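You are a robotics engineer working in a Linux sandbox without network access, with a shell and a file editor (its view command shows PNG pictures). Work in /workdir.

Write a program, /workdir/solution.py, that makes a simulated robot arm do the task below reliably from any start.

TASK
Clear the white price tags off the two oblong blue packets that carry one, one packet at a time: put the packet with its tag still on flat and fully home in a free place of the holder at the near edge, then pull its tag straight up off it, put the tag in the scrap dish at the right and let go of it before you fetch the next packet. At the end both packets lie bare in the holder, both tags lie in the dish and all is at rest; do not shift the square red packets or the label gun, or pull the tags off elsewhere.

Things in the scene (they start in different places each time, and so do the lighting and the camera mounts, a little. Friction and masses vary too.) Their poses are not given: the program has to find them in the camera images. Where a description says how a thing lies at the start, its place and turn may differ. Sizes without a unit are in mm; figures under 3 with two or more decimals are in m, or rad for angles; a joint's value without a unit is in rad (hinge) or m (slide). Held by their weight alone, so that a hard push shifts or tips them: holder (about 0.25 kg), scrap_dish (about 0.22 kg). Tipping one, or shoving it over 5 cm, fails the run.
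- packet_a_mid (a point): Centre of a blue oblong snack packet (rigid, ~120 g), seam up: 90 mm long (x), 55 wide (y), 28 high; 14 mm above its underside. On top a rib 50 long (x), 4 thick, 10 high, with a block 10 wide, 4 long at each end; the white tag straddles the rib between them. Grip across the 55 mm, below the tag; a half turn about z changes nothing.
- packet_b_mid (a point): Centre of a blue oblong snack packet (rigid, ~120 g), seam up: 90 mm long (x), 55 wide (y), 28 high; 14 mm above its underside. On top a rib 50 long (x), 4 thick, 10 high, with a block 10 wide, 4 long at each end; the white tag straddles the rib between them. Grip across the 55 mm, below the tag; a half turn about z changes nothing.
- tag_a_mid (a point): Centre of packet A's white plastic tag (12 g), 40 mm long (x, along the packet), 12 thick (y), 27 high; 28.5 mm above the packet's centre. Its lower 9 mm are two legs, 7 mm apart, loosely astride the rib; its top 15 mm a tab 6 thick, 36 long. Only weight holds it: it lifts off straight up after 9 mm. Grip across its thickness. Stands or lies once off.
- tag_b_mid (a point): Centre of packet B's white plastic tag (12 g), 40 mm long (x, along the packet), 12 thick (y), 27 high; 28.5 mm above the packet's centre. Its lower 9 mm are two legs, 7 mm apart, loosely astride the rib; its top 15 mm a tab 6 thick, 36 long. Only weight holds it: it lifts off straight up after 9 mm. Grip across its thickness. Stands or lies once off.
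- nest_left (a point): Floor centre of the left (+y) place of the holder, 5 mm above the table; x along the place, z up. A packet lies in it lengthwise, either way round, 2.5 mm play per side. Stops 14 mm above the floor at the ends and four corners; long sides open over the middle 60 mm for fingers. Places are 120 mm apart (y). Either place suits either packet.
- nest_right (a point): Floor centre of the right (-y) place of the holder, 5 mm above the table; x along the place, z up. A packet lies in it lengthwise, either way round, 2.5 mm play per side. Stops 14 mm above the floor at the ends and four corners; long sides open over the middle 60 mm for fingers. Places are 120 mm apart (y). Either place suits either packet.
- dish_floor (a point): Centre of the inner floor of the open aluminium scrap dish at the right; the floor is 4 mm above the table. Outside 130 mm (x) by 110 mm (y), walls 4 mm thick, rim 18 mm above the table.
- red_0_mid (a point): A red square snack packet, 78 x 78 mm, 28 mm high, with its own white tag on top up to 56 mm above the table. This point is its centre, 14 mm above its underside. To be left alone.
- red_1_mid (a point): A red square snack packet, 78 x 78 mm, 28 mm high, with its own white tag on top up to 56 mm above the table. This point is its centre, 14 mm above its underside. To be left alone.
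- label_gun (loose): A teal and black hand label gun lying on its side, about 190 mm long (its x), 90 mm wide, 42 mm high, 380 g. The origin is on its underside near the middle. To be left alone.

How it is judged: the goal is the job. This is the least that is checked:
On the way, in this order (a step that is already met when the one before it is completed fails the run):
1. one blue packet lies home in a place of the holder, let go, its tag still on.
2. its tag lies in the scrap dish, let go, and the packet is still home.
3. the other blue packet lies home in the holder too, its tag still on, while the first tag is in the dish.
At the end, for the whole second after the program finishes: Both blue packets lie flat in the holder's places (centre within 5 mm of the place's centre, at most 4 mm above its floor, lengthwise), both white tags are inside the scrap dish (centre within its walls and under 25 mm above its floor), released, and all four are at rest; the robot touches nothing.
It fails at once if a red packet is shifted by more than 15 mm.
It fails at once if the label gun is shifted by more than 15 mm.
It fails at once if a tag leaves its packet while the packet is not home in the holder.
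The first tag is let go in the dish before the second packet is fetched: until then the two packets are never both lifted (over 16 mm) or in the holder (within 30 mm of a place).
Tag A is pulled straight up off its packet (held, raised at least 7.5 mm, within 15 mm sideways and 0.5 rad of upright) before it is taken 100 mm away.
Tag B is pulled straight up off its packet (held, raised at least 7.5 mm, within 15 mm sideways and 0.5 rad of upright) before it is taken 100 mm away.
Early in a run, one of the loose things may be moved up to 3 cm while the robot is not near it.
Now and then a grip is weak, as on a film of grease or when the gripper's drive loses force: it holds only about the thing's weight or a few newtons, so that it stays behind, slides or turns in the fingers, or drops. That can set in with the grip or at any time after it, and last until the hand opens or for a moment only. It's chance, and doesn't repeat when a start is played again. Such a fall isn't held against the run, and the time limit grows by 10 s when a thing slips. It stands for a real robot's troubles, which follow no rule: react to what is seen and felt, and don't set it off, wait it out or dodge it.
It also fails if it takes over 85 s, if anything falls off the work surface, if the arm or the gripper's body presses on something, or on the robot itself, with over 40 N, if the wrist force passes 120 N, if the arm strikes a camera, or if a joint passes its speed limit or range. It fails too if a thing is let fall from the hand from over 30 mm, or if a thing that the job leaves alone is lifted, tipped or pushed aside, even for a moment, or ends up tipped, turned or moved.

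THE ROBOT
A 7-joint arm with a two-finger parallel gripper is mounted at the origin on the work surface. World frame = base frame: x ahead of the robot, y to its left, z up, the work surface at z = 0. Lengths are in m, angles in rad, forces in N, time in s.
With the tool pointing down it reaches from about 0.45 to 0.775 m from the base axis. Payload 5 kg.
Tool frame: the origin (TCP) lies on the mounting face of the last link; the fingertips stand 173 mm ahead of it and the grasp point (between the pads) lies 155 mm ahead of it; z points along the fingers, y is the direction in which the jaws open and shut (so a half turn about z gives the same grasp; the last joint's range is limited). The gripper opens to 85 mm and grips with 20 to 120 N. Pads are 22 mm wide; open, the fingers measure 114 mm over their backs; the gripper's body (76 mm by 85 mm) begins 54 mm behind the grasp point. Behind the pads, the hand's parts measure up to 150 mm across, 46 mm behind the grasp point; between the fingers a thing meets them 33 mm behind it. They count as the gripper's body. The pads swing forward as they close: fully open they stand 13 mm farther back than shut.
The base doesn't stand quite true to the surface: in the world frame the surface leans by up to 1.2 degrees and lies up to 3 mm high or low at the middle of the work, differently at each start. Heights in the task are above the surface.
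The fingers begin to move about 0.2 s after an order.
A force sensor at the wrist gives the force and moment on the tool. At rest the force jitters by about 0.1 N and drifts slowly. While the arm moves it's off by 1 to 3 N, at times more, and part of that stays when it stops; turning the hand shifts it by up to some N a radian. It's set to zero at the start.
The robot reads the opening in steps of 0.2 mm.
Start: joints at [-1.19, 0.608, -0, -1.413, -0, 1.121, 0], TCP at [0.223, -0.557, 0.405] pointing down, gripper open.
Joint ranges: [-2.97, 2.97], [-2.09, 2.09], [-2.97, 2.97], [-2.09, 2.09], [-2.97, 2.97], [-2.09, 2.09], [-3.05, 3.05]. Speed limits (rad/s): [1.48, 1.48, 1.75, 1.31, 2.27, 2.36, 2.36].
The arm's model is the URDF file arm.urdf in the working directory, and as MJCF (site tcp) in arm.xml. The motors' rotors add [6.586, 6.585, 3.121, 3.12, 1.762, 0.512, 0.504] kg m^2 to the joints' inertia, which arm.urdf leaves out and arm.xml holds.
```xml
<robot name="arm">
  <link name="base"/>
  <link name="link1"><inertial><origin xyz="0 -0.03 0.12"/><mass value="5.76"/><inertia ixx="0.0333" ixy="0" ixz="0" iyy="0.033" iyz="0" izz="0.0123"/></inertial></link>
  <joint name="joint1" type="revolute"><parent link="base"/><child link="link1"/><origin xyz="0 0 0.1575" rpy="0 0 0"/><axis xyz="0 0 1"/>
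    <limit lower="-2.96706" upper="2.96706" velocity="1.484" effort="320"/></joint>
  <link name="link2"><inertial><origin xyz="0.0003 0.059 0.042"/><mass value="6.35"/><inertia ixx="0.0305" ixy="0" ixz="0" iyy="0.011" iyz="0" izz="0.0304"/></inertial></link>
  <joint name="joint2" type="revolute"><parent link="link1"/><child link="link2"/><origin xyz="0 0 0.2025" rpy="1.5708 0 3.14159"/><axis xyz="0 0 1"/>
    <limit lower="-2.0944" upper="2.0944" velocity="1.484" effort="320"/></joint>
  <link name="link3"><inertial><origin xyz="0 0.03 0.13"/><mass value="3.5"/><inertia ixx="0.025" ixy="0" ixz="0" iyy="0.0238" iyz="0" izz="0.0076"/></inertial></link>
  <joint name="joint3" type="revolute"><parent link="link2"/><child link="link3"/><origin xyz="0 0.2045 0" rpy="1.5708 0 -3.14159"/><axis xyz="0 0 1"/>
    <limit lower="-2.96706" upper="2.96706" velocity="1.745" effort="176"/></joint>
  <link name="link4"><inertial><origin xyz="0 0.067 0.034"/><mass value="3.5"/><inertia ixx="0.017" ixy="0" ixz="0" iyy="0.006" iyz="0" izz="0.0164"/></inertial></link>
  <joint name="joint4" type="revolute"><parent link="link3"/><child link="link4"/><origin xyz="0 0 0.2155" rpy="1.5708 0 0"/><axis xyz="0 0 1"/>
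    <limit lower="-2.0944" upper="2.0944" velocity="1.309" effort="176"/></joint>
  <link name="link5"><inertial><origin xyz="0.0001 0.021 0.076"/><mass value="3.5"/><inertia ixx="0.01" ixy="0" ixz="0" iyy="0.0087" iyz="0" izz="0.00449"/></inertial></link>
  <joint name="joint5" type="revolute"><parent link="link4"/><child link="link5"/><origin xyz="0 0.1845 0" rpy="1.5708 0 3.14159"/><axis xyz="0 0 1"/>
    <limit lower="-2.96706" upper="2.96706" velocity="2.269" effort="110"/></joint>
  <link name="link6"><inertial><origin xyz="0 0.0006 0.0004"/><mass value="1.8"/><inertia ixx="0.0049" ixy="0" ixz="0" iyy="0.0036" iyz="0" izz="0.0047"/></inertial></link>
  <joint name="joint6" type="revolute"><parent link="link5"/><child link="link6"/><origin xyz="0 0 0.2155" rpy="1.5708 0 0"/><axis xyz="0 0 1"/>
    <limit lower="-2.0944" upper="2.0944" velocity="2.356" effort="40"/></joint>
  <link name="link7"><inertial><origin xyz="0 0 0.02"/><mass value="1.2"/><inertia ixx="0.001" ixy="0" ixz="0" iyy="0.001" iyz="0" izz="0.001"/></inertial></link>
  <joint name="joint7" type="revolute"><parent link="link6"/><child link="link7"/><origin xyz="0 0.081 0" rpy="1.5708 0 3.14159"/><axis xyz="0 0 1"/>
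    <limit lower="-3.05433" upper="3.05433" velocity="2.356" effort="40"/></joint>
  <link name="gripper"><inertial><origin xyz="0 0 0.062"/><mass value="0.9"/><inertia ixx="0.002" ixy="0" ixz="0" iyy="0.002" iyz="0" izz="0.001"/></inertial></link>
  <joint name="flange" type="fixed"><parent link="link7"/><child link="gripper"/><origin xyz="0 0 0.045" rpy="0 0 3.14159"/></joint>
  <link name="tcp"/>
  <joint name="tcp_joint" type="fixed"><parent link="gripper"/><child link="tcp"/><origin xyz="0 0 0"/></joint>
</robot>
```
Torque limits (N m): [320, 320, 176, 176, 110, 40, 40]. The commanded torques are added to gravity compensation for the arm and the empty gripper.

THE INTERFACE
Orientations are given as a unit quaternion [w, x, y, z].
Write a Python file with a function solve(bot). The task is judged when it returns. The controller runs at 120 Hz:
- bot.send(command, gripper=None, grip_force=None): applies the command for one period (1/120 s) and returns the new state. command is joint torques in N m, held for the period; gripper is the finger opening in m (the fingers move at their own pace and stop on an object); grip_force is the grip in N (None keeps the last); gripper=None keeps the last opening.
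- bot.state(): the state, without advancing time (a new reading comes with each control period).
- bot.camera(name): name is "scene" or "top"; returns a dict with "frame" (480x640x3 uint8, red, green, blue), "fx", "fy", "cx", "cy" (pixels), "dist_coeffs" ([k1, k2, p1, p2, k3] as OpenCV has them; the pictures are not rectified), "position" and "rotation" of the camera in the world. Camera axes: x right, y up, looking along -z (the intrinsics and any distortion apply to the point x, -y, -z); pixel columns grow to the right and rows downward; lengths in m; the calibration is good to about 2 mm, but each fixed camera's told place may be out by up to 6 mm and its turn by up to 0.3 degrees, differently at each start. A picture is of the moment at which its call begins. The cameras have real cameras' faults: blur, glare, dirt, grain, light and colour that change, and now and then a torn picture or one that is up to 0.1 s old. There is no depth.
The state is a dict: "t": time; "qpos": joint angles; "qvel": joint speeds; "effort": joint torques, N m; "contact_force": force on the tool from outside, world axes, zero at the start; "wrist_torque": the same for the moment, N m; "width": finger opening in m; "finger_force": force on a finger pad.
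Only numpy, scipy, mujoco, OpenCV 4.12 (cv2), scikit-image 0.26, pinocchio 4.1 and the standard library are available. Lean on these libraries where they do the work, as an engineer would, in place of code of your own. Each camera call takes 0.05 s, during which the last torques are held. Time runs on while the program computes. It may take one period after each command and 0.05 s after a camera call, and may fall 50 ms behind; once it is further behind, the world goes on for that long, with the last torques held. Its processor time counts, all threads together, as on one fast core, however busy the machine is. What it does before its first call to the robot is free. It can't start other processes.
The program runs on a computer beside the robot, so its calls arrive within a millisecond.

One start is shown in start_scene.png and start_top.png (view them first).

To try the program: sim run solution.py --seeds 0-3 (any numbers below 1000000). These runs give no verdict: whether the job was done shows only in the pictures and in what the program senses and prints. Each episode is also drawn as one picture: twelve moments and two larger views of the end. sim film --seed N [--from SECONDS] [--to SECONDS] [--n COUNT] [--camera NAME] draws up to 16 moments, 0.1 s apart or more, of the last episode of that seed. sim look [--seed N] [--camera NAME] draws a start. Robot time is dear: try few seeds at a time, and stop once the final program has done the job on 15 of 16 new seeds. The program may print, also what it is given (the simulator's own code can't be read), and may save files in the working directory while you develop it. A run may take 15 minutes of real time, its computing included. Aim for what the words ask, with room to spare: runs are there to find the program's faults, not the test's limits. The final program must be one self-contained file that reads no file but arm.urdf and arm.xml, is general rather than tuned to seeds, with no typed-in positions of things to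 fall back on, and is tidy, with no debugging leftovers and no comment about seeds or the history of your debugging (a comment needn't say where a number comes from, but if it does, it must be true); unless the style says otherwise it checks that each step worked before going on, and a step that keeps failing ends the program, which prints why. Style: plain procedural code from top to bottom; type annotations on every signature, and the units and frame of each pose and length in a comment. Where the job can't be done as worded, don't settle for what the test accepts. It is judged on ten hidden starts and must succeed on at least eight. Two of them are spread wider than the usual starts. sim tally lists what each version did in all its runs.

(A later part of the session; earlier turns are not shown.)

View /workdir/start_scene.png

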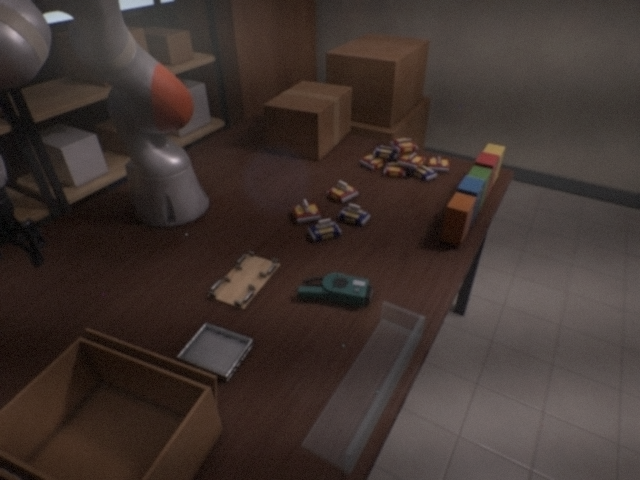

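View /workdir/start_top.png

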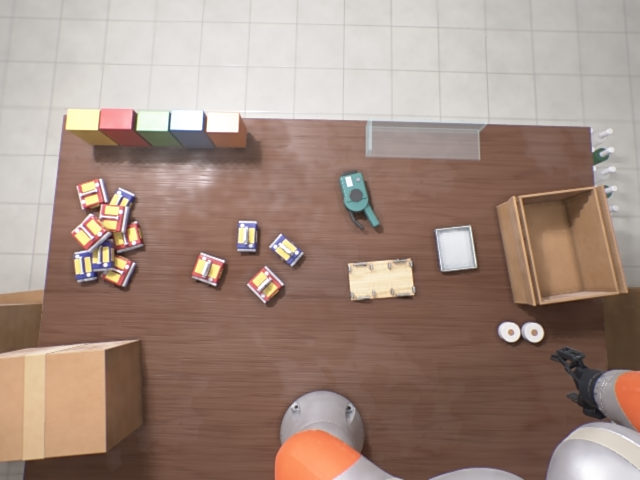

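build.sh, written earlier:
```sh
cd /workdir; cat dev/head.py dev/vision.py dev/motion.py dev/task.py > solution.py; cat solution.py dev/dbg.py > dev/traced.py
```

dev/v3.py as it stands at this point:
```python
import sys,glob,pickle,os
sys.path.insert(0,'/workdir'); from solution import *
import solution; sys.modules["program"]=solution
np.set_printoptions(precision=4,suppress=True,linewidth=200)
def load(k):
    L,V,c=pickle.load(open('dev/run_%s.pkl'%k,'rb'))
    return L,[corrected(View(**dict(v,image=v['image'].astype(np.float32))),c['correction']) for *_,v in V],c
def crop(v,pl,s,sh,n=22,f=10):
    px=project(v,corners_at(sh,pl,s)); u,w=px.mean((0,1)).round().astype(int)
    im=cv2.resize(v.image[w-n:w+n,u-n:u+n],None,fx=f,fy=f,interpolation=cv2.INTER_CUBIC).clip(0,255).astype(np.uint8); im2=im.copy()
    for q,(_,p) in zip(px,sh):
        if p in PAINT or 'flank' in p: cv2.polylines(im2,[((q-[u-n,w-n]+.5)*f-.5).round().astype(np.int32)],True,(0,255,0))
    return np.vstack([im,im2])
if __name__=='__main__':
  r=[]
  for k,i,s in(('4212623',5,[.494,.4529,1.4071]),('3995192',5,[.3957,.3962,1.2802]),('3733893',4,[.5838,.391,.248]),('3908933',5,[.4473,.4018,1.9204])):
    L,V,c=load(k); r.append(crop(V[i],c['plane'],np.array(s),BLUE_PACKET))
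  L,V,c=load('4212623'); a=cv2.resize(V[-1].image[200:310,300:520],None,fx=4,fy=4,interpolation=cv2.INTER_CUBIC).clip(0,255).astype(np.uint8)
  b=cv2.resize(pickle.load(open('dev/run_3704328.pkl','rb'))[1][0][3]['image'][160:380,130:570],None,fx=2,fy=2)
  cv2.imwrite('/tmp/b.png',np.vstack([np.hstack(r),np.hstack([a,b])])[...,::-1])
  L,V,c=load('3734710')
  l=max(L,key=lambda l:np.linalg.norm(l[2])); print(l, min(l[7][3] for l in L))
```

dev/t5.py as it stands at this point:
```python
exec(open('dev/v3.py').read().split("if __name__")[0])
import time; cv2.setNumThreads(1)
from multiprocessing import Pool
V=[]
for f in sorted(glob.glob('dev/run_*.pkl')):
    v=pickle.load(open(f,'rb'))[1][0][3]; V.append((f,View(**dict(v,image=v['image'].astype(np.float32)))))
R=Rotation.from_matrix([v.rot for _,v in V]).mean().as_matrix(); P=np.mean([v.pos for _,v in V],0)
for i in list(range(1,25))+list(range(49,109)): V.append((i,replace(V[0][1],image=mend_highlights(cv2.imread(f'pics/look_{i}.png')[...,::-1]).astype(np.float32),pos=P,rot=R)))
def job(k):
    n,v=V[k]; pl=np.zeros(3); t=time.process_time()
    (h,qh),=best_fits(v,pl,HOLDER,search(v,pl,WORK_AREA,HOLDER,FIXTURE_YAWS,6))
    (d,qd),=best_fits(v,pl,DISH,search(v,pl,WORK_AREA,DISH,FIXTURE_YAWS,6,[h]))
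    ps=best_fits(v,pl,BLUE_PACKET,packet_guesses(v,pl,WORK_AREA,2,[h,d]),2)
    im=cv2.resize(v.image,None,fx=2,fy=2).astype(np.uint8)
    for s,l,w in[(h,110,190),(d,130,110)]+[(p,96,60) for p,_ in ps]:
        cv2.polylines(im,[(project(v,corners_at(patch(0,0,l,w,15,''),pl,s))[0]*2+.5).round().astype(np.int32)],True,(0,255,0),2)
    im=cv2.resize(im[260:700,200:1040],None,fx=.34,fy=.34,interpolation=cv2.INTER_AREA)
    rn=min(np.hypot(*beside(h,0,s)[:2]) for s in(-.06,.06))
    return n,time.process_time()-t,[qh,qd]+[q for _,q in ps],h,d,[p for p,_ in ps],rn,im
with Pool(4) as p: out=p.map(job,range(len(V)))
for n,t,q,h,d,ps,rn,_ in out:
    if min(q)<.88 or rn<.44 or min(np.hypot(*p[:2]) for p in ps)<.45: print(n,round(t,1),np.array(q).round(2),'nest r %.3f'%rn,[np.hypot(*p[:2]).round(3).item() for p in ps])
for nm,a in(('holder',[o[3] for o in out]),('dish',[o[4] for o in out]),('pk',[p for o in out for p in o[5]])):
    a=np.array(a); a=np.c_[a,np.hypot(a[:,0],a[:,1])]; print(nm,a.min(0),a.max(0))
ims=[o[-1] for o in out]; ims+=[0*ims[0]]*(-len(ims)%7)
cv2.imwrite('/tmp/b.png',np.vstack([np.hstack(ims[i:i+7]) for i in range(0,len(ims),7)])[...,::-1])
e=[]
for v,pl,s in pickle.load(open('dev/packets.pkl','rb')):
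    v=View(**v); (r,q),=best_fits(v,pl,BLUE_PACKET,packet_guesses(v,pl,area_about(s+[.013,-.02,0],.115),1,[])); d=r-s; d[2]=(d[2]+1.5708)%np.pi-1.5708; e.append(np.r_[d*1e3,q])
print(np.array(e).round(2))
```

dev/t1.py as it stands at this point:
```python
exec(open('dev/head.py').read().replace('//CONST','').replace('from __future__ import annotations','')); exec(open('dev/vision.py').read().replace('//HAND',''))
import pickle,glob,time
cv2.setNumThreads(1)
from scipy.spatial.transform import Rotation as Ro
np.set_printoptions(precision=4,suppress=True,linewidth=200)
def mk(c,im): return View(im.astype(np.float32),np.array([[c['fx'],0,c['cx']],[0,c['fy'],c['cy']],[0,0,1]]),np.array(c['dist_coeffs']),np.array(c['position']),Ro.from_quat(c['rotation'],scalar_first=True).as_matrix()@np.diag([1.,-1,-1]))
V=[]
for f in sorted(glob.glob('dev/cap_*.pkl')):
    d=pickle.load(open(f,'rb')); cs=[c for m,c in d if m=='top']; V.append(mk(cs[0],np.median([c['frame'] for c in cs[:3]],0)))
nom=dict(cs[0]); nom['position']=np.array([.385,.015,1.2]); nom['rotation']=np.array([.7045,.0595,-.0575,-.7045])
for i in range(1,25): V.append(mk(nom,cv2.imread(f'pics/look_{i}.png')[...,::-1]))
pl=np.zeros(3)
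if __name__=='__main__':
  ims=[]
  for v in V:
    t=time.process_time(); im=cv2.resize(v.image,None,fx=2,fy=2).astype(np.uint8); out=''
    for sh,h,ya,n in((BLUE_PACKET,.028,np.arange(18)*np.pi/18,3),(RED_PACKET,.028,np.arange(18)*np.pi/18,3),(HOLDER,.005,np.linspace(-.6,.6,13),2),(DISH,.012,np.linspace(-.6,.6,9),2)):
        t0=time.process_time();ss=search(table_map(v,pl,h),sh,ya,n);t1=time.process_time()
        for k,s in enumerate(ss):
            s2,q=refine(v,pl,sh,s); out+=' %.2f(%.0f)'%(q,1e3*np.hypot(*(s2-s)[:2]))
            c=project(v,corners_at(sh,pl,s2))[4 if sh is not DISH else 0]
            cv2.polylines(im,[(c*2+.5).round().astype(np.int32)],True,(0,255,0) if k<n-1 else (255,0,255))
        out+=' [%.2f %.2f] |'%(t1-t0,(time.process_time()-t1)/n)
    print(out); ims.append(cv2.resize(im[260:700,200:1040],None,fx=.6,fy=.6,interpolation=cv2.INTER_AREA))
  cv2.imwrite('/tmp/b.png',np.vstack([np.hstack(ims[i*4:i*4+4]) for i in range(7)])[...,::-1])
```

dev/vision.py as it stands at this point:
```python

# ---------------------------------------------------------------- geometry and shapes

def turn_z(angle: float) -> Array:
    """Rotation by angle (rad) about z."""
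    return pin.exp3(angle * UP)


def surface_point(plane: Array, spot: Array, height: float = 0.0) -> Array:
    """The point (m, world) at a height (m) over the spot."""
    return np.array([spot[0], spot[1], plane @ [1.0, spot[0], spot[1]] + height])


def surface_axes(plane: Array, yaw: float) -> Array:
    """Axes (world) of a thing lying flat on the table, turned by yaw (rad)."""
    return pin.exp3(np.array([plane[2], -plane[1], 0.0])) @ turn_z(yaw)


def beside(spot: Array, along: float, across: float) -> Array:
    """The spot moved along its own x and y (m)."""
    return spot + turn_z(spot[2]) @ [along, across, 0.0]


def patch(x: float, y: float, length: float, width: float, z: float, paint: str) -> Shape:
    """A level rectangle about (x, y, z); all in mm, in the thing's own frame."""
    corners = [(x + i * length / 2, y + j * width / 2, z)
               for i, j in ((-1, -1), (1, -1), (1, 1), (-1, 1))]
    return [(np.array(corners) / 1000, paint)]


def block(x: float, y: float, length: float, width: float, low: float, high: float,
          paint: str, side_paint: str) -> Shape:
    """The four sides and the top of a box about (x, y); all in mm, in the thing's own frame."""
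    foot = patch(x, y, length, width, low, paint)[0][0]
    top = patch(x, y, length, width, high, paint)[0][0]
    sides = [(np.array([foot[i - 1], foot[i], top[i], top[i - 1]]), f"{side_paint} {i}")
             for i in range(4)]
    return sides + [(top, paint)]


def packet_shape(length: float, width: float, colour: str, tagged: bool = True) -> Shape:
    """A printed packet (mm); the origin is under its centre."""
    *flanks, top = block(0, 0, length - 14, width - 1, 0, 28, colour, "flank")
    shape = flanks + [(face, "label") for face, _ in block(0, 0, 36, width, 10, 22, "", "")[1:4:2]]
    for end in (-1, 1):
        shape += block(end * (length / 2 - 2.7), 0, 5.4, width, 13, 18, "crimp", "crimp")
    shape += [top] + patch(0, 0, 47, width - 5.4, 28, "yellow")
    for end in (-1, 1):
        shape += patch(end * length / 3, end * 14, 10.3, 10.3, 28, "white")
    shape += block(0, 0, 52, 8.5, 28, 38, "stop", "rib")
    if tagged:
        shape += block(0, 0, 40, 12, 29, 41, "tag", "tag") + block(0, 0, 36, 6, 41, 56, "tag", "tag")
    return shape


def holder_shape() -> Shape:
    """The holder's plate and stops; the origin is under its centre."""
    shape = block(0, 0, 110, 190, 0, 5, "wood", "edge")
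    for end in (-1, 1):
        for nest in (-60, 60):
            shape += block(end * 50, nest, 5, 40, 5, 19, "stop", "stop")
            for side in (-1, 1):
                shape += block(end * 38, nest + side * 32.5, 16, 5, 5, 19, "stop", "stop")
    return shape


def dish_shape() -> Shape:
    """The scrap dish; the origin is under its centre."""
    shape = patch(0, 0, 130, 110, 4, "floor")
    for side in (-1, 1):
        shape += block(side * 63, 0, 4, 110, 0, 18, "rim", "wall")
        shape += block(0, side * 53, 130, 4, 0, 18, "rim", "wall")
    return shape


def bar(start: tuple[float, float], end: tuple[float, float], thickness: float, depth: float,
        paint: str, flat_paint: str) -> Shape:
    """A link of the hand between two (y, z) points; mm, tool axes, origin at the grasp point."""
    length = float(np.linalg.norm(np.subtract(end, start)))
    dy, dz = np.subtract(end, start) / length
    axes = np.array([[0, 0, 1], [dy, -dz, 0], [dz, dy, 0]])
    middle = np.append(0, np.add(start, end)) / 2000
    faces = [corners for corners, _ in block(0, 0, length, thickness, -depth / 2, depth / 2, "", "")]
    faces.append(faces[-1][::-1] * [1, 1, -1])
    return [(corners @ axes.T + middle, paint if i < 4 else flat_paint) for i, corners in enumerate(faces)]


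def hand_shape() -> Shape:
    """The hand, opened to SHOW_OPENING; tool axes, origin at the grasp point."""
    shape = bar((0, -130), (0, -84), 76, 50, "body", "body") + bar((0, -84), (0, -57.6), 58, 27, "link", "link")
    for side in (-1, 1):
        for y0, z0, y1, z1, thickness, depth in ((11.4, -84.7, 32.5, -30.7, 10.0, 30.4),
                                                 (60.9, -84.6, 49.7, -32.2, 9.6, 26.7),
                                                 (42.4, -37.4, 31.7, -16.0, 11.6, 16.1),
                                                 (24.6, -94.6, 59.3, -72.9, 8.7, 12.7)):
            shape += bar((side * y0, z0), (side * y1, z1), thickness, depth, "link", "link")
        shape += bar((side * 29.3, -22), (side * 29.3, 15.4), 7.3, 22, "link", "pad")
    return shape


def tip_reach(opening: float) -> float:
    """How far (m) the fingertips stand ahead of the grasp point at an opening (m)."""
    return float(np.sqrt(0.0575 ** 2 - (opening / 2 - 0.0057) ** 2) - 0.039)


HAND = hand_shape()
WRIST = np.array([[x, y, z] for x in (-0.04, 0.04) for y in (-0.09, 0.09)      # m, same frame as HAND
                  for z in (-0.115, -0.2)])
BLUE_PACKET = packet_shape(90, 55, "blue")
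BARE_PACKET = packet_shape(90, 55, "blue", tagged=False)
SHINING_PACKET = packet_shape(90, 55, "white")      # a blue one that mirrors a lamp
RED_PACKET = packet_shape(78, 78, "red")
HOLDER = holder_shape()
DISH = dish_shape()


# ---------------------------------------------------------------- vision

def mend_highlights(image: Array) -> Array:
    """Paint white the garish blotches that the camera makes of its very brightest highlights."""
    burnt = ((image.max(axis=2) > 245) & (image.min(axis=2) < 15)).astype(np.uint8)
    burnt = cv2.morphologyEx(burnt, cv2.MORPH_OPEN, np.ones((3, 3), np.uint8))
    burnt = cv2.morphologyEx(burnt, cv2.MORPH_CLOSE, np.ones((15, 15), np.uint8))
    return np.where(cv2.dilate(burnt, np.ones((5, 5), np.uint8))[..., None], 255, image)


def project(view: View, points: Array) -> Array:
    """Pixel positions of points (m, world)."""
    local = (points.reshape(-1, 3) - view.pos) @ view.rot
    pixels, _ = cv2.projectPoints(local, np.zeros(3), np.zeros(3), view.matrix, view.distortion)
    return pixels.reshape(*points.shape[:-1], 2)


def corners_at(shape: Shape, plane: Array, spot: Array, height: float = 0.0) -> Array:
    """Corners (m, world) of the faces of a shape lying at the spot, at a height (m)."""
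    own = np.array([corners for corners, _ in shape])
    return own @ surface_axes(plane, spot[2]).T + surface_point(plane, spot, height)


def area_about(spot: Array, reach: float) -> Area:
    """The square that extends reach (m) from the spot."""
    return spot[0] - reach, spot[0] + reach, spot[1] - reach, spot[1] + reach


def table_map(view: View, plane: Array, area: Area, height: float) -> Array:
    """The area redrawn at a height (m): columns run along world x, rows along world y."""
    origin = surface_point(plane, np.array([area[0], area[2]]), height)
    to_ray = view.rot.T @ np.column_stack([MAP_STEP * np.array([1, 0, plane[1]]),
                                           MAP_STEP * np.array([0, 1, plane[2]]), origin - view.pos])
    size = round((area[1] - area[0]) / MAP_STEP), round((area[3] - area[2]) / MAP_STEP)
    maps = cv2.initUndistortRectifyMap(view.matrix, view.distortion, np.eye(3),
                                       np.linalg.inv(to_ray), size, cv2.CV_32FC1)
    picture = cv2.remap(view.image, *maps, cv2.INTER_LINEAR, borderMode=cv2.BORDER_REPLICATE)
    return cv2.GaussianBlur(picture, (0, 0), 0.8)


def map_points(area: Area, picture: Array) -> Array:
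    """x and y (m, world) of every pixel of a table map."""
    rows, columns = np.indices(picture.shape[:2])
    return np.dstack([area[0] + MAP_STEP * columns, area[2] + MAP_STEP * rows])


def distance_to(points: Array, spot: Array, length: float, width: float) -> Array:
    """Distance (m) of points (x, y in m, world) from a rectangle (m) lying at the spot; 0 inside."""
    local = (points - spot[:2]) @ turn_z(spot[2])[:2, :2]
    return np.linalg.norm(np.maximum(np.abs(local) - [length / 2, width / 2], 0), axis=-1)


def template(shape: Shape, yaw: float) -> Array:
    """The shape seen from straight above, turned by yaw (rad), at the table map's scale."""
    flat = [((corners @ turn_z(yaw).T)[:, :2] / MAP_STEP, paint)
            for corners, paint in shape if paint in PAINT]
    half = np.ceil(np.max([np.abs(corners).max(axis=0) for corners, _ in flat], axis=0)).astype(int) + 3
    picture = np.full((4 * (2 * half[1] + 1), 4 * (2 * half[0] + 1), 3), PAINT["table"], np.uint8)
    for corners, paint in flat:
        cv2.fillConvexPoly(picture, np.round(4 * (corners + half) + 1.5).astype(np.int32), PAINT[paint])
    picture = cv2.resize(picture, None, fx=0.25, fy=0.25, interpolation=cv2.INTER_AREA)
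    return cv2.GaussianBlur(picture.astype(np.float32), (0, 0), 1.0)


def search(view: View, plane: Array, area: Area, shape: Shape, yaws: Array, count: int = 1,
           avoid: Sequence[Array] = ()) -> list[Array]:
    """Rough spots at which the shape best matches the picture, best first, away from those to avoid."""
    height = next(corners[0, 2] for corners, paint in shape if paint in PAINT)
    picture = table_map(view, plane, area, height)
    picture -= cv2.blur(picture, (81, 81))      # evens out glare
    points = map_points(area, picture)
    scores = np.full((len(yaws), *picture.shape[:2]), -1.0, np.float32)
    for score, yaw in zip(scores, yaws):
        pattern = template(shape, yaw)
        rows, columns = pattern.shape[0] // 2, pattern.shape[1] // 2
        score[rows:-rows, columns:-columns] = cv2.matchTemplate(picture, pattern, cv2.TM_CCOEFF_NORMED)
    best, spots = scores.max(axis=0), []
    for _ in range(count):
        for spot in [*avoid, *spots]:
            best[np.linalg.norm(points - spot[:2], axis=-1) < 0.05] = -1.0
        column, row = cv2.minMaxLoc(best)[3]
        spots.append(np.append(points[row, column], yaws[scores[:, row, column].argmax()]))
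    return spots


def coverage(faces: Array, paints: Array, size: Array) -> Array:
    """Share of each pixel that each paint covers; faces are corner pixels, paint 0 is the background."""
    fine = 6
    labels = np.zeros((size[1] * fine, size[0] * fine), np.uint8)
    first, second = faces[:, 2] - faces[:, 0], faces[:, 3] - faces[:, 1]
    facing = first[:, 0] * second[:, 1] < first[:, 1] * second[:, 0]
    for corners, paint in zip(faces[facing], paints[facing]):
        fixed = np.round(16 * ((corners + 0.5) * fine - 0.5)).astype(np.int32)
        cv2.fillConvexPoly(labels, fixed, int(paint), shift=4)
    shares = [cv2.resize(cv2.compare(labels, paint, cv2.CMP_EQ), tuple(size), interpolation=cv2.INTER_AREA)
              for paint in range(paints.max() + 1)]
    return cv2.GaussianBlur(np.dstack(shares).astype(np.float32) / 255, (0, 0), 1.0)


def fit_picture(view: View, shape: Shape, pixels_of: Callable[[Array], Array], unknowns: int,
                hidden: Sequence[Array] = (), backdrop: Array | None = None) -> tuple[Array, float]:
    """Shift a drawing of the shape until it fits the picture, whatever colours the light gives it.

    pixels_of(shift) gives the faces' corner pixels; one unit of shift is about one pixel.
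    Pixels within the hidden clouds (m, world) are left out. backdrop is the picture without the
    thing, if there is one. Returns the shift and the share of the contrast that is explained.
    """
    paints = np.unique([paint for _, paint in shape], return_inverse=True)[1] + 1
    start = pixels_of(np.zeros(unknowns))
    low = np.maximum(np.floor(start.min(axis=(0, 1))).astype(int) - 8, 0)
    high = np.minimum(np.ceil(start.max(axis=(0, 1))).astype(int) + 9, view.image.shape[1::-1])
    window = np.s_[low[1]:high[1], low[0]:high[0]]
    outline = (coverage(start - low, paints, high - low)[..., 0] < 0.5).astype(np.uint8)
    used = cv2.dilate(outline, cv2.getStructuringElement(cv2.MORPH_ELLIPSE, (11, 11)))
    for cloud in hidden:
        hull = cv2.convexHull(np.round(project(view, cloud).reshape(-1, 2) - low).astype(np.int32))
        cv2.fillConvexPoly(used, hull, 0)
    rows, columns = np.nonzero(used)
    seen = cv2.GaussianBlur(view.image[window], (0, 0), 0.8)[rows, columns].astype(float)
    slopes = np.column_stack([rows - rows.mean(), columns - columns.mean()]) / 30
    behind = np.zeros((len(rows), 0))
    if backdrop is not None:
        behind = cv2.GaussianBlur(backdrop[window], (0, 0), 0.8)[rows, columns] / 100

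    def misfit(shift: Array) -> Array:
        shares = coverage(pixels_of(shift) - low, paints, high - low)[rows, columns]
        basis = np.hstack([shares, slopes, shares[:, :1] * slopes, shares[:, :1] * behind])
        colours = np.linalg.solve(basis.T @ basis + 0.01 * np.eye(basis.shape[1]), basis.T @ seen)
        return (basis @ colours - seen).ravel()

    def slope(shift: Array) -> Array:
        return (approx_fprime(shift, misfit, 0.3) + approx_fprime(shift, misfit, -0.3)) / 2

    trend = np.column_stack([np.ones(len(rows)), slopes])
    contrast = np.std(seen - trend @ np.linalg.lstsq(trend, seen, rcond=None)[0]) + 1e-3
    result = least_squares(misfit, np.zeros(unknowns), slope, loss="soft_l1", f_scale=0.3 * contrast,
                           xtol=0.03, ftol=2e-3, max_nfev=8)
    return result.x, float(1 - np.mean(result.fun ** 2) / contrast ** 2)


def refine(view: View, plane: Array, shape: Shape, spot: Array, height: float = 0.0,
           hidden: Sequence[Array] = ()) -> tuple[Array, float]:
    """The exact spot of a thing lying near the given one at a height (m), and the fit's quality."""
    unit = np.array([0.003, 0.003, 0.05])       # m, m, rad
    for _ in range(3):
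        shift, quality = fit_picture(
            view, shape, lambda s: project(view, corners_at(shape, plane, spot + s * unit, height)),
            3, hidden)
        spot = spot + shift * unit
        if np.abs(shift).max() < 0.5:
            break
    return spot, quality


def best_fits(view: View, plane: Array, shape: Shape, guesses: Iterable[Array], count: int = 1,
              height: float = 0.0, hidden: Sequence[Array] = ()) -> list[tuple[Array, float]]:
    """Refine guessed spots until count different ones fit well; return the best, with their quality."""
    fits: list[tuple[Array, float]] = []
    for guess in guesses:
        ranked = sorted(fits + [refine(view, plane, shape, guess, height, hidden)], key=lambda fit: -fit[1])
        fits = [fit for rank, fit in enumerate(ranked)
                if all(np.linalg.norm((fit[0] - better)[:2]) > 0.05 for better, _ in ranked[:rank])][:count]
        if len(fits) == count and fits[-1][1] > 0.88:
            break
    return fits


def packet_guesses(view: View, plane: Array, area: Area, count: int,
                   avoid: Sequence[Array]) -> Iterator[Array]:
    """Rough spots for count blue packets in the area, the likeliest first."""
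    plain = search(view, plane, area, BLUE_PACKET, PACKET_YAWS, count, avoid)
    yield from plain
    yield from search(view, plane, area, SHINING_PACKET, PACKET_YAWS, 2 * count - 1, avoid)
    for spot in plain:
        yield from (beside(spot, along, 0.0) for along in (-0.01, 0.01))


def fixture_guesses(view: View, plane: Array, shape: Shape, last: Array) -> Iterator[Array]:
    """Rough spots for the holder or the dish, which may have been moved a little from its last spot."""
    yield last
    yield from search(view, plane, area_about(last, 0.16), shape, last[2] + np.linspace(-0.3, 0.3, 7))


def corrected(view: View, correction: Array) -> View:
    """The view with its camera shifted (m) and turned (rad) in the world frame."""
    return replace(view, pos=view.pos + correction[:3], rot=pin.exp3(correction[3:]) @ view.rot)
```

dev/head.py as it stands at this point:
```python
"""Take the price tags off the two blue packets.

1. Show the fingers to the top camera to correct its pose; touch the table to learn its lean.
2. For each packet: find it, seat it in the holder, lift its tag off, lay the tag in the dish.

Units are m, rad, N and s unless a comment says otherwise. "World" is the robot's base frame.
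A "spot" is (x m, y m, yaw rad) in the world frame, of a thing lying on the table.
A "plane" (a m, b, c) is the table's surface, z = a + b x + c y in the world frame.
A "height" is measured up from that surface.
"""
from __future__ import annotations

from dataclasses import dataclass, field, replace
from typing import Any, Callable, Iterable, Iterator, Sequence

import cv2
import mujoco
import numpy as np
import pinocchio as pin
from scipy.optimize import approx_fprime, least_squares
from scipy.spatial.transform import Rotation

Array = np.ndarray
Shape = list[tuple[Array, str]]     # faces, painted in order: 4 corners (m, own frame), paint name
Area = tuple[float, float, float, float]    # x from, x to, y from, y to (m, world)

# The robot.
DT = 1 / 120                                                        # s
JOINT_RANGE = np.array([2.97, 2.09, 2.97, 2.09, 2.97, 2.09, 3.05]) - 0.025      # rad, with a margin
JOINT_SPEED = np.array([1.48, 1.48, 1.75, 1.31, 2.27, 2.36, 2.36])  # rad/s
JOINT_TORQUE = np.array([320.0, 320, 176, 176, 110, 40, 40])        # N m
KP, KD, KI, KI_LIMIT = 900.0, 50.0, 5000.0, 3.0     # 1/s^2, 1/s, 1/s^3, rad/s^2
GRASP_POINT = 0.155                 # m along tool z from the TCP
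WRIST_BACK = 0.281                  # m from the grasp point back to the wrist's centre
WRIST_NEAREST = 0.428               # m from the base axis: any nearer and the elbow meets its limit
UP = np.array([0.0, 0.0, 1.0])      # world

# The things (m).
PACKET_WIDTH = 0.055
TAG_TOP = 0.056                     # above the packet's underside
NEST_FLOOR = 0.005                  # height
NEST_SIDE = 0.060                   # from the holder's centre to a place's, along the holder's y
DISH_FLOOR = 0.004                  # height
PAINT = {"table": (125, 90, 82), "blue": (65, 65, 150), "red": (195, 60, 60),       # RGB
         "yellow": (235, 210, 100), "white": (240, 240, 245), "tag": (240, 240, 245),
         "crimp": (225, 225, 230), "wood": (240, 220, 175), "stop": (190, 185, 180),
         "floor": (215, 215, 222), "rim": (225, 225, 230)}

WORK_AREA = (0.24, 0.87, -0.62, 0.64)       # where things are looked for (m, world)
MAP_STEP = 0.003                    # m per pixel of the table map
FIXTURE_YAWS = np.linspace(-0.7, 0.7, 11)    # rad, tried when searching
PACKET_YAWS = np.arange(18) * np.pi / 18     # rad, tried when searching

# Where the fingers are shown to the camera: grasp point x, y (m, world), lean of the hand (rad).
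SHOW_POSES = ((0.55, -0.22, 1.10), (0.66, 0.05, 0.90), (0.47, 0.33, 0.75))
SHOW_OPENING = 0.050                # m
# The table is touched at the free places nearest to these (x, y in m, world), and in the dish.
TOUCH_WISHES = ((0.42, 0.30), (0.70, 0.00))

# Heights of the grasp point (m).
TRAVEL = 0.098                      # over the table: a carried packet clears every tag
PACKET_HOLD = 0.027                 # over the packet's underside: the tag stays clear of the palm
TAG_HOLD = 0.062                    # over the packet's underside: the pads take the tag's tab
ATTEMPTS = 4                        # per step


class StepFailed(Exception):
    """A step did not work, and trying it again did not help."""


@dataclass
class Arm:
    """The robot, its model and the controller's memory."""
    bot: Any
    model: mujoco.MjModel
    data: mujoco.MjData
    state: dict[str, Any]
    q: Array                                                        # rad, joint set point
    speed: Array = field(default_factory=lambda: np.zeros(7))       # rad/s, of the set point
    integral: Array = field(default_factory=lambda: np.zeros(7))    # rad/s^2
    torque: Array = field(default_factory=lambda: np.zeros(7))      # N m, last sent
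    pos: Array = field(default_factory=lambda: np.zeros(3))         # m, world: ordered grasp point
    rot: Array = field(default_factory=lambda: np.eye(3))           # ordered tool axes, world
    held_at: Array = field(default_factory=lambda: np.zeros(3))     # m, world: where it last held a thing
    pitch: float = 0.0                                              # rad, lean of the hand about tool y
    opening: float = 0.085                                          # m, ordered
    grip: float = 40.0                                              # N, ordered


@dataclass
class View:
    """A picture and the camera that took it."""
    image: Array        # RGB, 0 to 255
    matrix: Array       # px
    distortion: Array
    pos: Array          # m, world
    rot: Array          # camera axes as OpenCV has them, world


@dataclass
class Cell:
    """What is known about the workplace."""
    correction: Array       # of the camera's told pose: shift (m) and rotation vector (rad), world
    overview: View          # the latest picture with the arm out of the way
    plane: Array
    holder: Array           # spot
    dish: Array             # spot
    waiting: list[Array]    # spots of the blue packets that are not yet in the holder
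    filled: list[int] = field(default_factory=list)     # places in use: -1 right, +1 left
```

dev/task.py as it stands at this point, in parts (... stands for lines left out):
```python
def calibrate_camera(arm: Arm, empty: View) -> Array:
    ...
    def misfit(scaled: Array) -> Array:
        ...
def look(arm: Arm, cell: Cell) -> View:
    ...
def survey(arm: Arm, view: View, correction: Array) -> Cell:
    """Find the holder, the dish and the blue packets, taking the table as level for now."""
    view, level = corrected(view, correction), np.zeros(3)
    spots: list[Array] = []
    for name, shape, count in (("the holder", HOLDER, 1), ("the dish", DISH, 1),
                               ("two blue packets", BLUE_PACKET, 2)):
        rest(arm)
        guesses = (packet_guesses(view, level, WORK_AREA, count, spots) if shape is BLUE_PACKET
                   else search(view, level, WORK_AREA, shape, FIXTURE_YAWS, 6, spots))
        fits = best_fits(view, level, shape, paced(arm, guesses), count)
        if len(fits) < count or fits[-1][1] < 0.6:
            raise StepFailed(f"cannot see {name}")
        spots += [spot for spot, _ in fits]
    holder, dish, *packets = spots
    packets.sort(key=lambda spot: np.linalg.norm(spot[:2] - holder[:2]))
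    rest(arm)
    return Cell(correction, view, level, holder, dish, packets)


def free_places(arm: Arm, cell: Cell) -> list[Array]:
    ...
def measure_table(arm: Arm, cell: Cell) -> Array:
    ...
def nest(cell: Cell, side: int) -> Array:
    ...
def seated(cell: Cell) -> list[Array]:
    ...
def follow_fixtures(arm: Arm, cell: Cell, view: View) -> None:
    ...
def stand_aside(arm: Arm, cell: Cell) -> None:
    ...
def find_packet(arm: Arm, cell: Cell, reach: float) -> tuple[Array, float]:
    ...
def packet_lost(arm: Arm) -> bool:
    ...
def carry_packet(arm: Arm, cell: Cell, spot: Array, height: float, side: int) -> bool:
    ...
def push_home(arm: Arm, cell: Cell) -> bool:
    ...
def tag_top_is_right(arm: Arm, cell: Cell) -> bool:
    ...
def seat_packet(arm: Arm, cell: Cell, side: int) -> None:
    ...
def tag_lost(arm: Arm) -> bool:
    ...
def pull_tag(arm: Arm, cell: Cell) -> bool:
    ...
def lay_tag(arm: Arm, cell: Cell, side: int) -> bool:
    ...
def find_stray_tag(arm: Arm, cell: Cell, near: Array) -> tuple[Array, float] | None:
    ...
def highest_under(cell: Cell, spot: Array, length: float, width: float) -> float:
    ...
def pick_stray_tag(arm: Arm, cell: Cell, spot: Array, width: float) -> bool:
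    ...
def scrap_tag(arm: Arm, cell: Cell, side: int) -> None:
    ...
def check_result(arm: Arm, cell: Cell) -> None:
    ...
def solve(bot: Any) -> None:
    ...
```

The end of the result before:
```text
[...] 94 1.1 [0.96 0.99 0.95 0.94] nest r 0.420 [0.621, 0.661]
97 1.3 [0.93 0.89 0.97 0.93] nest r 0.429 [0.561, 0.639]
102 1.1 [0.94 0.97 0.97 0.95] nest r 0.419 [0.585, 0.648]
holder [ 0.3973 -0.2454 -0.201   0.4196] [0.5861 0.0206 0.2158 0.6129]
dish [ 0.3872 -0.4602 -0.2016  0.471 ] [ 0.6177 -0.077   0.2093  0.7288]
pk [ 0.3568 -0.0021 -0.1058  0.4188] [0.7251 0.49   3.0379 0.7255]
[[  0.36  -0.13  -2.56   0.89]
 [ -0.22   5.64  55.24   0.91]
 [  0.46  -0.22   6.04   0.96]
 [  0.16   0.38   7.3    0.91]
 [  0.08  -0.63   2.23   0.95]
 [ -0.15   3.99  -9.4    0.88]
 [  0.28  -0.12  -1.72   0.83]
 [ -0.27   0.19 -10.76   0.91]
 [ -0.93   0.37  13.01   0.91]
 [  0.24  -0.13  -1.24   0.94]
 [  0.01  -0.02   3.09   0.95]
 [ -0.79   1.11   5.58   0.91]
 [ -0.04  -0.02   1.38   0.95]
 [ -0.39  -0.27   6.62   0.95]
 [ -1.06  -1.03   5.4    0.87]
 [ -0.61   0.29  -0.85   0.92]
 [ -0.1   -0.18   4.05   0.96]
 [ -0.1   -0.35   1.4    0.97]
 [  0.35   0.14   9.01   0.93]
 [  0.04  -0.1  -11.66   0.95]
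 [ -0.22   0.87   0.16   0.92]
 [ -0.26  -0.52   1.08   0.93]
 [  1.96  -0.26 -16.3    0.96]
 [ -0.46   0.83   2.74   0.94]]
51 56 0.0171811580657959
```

```bash
cd /workdir; python3 - <<'E'
exec(open('dev/v3.py').read().split("if __name__")[0])
a=cv2.imread('pics/look_51.png')[...,::-1]
print(a[224:248:2,444:466:2,2])
D=pickle.load(open('dev/packets.pkl','rb'))
for k in(1,5,6):
    v,pl,s=D[k]; v=View(**v)
    for g in [s]+list(packet_guesses(v,pl,area_about(s+[.013,-.02,0],.115),1,[])):
        r,q=refine(v,pl,BLUE_PACKET,g); print(k,((g-s)*1e3).round(1),((r-s)*1e3).round(1),round(q,3))
E
```

```text
[[255 255 255 255 255 255 255 255 255 255 255]
 [255 255 244 204 205 243 255 255 255 255 255]
 [255 249 180  67  93 169 203 238 253 255 255]
 [250 225  81 111   0 137 108 119 203 249 255]
 [209  93  56   0   0   0   0   0  74 213 254]
 [192  64  45   0   0  33   0  56  15  80 225]
 [202 162  73   0  11   0  57   8  16  41 196]
 [192  60  40   0 149   0  38  75 179 186 204]
 [209  77  34   0  36  12  48 208 254 243 129]
 [251 220  64   8   1   0  30 174 238 246 177]
 [255 238  76  12  34  39  66  96 140 220 134]
 [255 248 173  92 196 208 232 232 227 244 240]]
1 [0. 0. 0.] [0.6 0.  6.6] 0.893
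1 [ 3.  15.   5.8] [-0.2  5.6 55.2] 0.909
1 [0.  3.  5.8] [1.  2.8 7.8] 0.894
1 [1.3 5.2 5.8] [1.1 4.8 9.5] 0.897
1 [ 4.7 24.8  5.8] [-0.2  5.  54.1] 0.913
5 [0. 0. 0.] [-0.3  0.1  1.2] 0.867
5 [ -3.   6. -55.] [-0.4  3.5 -8.5] 0.878
5 [ -3.   6. -55.] [-0.4  3.5 -8.5] 0.878
5 [ -6.4  -3.4 -55. ] [-0.6 -1.2  7.4] 0.859
5 [  0.4  15.4 -55. ] [-0.2  4.  -9.4] 0.881
6 [0. 0. 0.] [-0.  -0.2  3.2] 0.83
6 [  3.    6.  -75.6] [ 0.3 -0.1 -1.7] 0.831
6 [  3.    6.  -75.6] [ 0.3 -0.1 -1.7] 0.831
6 [ -6.8   4.3 -75.6] [-0.  -0.3  0.5] 0.83
6 [ 12.8   7.7 -75.6] [ 0.1 -0.3 -3.2] 0.831
```

```bash
cd /workdir; python3 - <<'E'
exec(open('dev/ed.py').read())
v='dev/vision.py'
sub(v,('block(0, 0, length - 14, width - 1, 0, 28, colour, "flank")','block(0, 0, length - 11, width, 0, 25, "shoulder", "flank")'),
('    shape += [top] + patch(0, 0, 47,','    shape += [top] + patch(0, 0, length - 17, width - 3, 28, colour)\n    shape += patch(0, 0, 47,'),
("(image.min(axis=2) < 15)).astype(np.uint8)\n    burnt = cv2.morphologyEx(burnt, cv2.MORPH_OPEN, np.ones((3, 3), np.uint8))","(image.min(axis=2) < 15)).astype(np.uint8)\n    burnt = (cv2.blur(burnt.astype(np.float32), (5, 5)) > 0.3).astype(np.uint8)"),
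("np.ones((5, 5), np.uint8))[..., None]","np.ones((9, 9), np.uint8))[..., None]"))
sub('dev/head.py',('"floor": (215','"shoulder": (80, 70, 130), "floor": (215'))
sub('dev/task.py',('FIXTURE_YAWS, 6, spots))','FIXTURE_YAWS, 6,\n                               [beside(spot, 0.0, side * NEST_SIDE) for spot in spots for side in (-1, 0, 1)]))'))
E
sh dev/build.sh; sed -i 's/6,\[h\]/6,[h,beside(h,0,.06),beside(h,0,-.06)]/' dev/t5.py; export OMP_NUM_THREADS=1 OPENBLAS_NUM_THREADS=1; python3 dev/t5.py;python3 - <<'E'
import cv2,time,solution as s,numpy as np
for i in list(range(1,25))+list(range(49,109)):
    a=cv2.imread(f'pics/look_{i}.png'); t=time.time(); b=s.mend_highlights(a); t=time.time()-t
    n=(a!=b).any(2)[150:380,150:540].sum()
    if n: print(i,n,t)
E
```

```text
dev/run_3704328.pkl 1.3 [0.92 0.95 0.95 0.93] nest r 0.418 [0.646, 0.641]
dev/run_3733893.pkl 4.7 [0.95 0.96 0.88 0.84] nest r 0.467 [0.62, 0.703]
dev/run_3734710.pkl 5.0 [0.97 0.96 0.92 0.87] nest r 0.429 [0.663, 0.611]
dev/run_4262339.pkl 1.3 [0.96 0.98 0.92 0.92] nest r 0.430 [0.675, 0.574]
7 4.8 [0.87 0.93 0.95 0.91] nest r 0.423 [0.638, 0.628]
13 1.3 [0.96 0.95 0.93 0.9 ] nest r 0.452 [0.66, 0.419]
14 4.9 [0.97 0.97 0.92 0.87] nest r 0.446 [0.674, 0.627]
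51 2.3 [0.97 0.57 0.96 0.93] nest r 0.557 [0.664, 0.522]
55 1.3 [0.98 0.97 0.95 0.95] nest r 0.425 [0.64, 0.609]
57 1.3 [0.96 0.97 0.97 0.94] nest r 0.440 [0.705, 0.641]
59 1.2 [0.94 0.96 0.95 0.94] nest r 0.421 [0.705, 0.67]
60 1.4 [0.96 0.92 0.96 0.95] nest r 0.414 [0.613, 0.567]
76 1.5 [0.94 0.94 0.95 0.94] nest r 0.411 [0.515, 0.6]
82 3.9 [0.94 0.91 0.95 0.82] nest r 0.423 [0.693, 0.452]
89 1.4 [0.96 0.98 0.96 0.92] nest r 0.507 [0.442, 0.613]
94 1.1 [0.96 0.99 0.96 0.95] nest r 0.420 [0.62, 0.661]
97 1.3 [0.93 0.89 0.98 0.93] nest r 0.429 [0.561, 0.638]
102 1.2 [0.94 0.97 0.97 0.95] nest r 0.419 [0.584, 0.648]
holder [ 0.3973 -0.2454 -0.201   0.4196] [0.5861 0.0206 0.2158 0.6129]
dish [ 0.3872 -0.4602 -0.2016  0.471 ] [ 0.6177 -0.216   0.2093  0.7288]
pk [ 0.3322 -0.5681 -0.103   0.4188] [0.7251 0.49   3.035  0.7256]
[[  0.49  -0.22  -3.17   0.88]
 [ -0.13  -0.65   0.47   0.95]
 [ -0.11  -0.63   1.05   0.97]
 [  0.13   1.04   8.06   0.92]
 [ -0.07  -0.28  -0.3    0.95]
 [ -0.66   2.43  -5.69   0.88]
 [ -0.16  -0.35  -4.41   0.83]
 [ -0.24  -0.03  -5.45   0.91]
 [ -0.69   0.38   7.05   0.91]
 [  0.31   0.13   0.82   0.94]
 [  0.     0.     2.98   0.95]
 [ -0.57   1.36   5.63   0.92]
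 [  0.02  -0.21  -1.73   0.95]
 [ -0.5   -0.35   1.95   0.95]
 [ -1.09  -1.45   7.7    0.87]
 [ -0.81   0.43   0.06   0.93]
 [  0.05  -0.4    2.37   0.96]
 [ -0.18  -0.37   0.62   0.97]
 [ -0.46   0.1   18.33   0.93]
 [ -0.02  -0.1  -11.96   0.94]
 [ -0.32   0.83  16.13   0.92]
 [ -0.38  -0.42   0.01   0.93]
 [  0.58  -0.12   5.15   0.97]
 [ -0.65   0.71  -1.34   0.94]]
51 170 0.0186007022857666
```

```bash
cd /workdir; python3 - <<'E'
import cv2,solution as s,numpy as np
a=cv2.imread('pics/look_82.png');b=s.mend_highlights(cv2.imread('pics/look_51.png'))
cv2.imwrite('/tmp/b.png',np.hstack([cv2.resize(a[160:360,130:330],None,fx=4,fy=4,interpolation=cv2.INTER_CUBIC),cv2.resize(b[190:290,420:520],None,fx=8,fy=8,interpolation=cv2.INTER_NEAREST)]))
E
```

View /tmp/b.png

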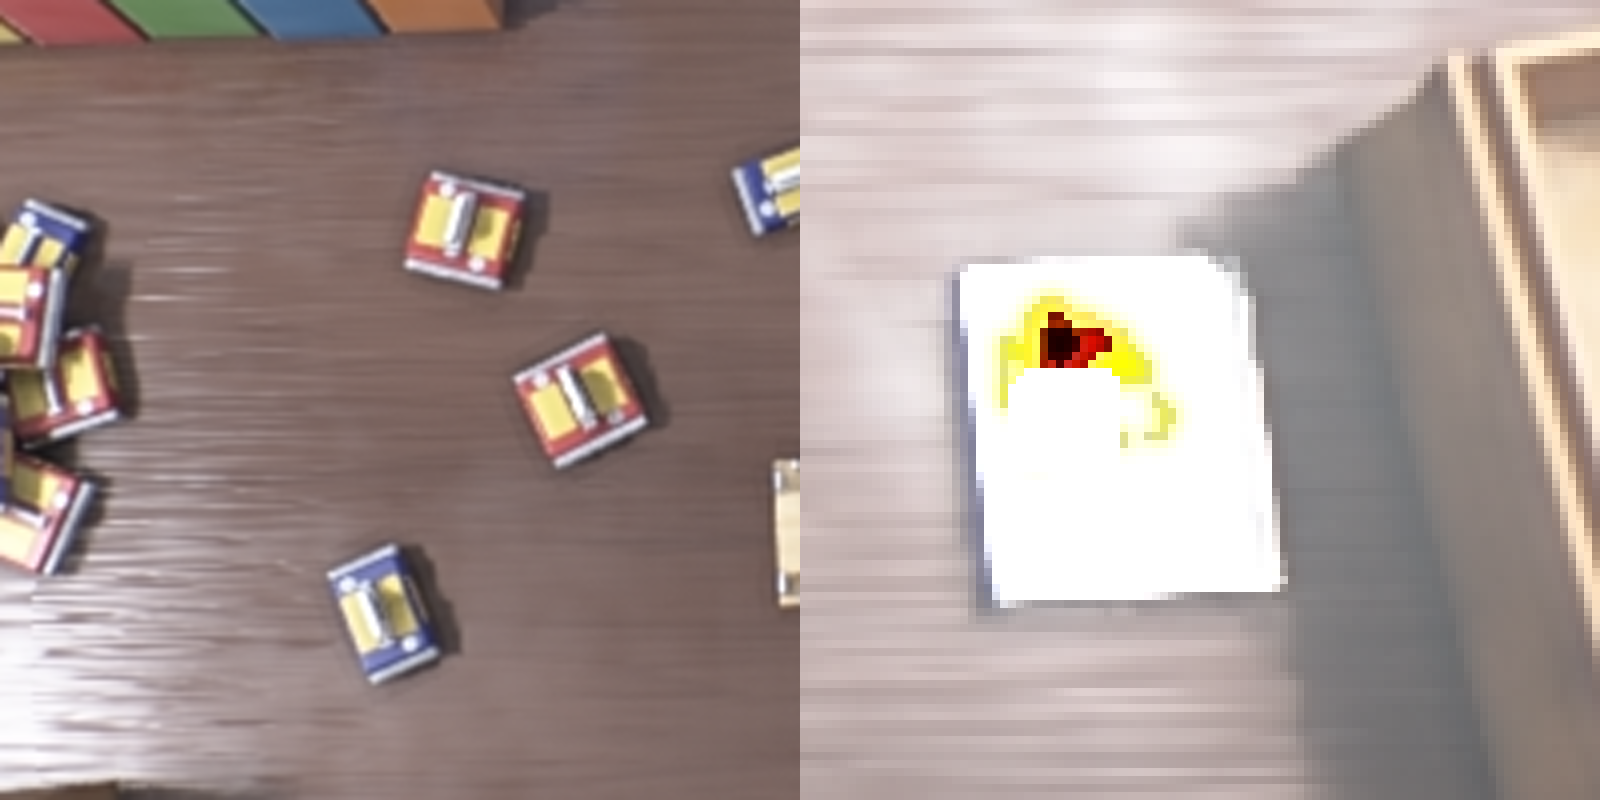

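```bash
cd /workdir; python3 - <<'E'
exec(open('dev/ed.py').read())
v='dev/vision.py';t='dev/task.py'
between(v,'    burnt = ((image','def project','''    darkest, brightest = image.min(axis=2), image.max(axis=2)
    _, regions, stats, _ = cv2.connectedComponentsWithStats((darkest < 235).astype(np.uint8), connectivity=4)
    blotches = [region for region in np.unique(regions[(brightest > 245) & (darkest < 15)])
                if stats[region, cv2.CC_STAT_AREA] < 1200]      # px: islands in the white
    return np.where(np.isin(regions, blotches)[..., None], 255, image)


''')
sub(v,('def best_fits(','''def shows_blue_print(view: View, plane: Array, spot: Array) -> bool:
    """Whether what lies at the spot is yellow in the middle and bluer at the ends, as a blue packet is."""
    area = area_about(spot, 0.06)
    picture = table_map(view, plane, area, 0.028)
    points, warmth = map_points(area, picture), picture[..., 0] - picture[..., 2]
    middle = distance_to(points, spot, 0.040, 0.044) == 0
    ends = (distance_to(points, spot, 0.080, 0.048) == 0) & (distance_to(points, spot, 0.054, 0.06) > 0)
    return bool(np.percentile(warmth[middle], 80) - np.percentile(warmth[ends], 25) > 35)


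def best_fits('''),
('''        ranked = sorted(fits + [refine(view, plane, shape, guess, height, hidden)], key=lambda fit: -fit[1])
''','''        spot, quality = refine(view, plane, shape, guess, height, hidden)
        if shape is BLUE_PACKET and not shows_blue_print(view, plane, spot):
            quality = 0.0
        ranked = sorted([*fits, (spot, quality)], key=lambda fit: -fit[1])
'''),("fits[-1][1] > 0.88","fits[-1][1] > 0.86"))
E
sh dev/build.sh; export OMP_NUM_THREADS=1 OPENBLAS_NUM_THREADS=1; python3 dev/t5.py | head -23
cat > dev/t6.py <<'E'
src=open('dev/t5.py').read().split('def job')[0]; exec(src)
import inspect; exec(inspect.getsource(shows_blue_print).replace('bool(','(').replace(' > 35',''))
def job(k):
    n,v=V[k]; pl=np.zeros(3)
    b=search(v,pl,WORK_AREA,BLUE_PACKET,PACKET_YAWS,4); r=search(v,pl,WORK_AREA,RED_PACKET,PACKET_YAWS,2,b[:2]); sh=search(v,pl,WORK_AREA,SHINING_PACKET,PACKET_YAWS,2,b[:2])
    return [shows_blue_print(v,pl,refine(v,pl,BLUE_PACKET,s)[0]) for s in b+r+sh]
with Pool(4) as p: o=np.array(p.map(job,range(len(V))))
print(np.sort(o,0)[[0,1,2,3,48,-4,-3,-2,-1]].round())
E
python3 dev/t6.py
```

```text
dev/run_3704328.pkl 1.5 [0.92 0.95 0.95 0.93] nest r 0.418 [0.646, 0.641]
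dev/run_3733893.pkl 4.8 [0.95 0.96 0.88 0.84] nest r 0.467 [0.62, 0.703]
dev/run_3734710.pkl 1.5 [0.97 0.96 0.92 0.87] nest r 0.429 [0.663, 0.611]
dev/run_4262339.pkl 1.3 [0.96 0.98 0.92 0.92] nest r 0.430 [0.675, 0.574]
7 1.4 [0.87 0.93 0.95 0.91] nest r 0.423 [0.638, 0.628]
13 1.3 [0.96 0.95 0.93 0.9 ] nest r 0.452 [0.66, 0.419]
14 1.4 [0.97 0.97 0.92 0.86] nest r 0.446 [0.673, 0.627]
55 1.3 [0.98 0.97 0.95 0.95] nest r 0.425 [0.64, 0.609]
57 1.4 [0.96 0.97 0.97 0.94] nest r 0.440 [0.705, 0.641]
59 1.2 [0.94 0.96 0.95 0.94] nest r 0.421 [0.705, 0.67]
60 1.5 [0.96 0.92 0.96 0.95] nest r 0.414 [0.613, 0.567]
76 1.6 [0.94 0.94 0.95 0.94] nest r 0.411 [0.515, 0.6]
82 4.1 [0.94 0.91 0.95 0.79] nest r 0.423 [0.693, 0.478]
89 1.4 [0.96 0.98 0.96 0.92] nest r 0.507 [0.442, 0.613]
94 1.2 [0.96 0.99 0.96 0.95] nest r 0.420 [0.62, 0.661]
97 1.4 [0.93 0.89 0.98 0.93] nest r 0.429 [0.561, 0.638]
102 1.2 [0.94 0.97 0.97 0.95] nest r 0.419 [0.584, 0.648]
holder [ 0.3973 -0.2454 -0.201   0.4196] [0.5861 0.0206 0.2158 0.6129]
dish [ 0.3872 -0.4602 -0.2016  0.471 ] [ 0.6177 -0.216   0.2093  0.7288]
pk [ 0.356  -0.0025 -0.103   0.4188] [0.7251 0.49   3.035  0.7256]
[[  0.49  -0.22  -3.17   0.88]
 [ -0.13  -0.65   0.47   0.95]
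 [ -0.11  -0.63   1.05   0.97]
[[ 66.  12.  -2. -13.  22.   3.   0.  -1.]
 [ 71.  34.  -1. -13.  22.  12.   1.  -0.]
 [ 72.  39.  -1.  -6.  28.  24.   1.  -0.]
 [ 77.  44.  -0.  -5.  45.  25.   1.   0.]
 [127. 122.  61.  52.  74.  67.  31.  24.]
 [142. 142.  88.  87.  89.  86.  82.  84.]
 [144. 144.  89.  88.  90.  87.  84.  86.]
 [144. 144.  90.  89.  90.  89.  84.  89.]
 [146. 148.  92.  90.  93.  90.  86.  90.]]
```

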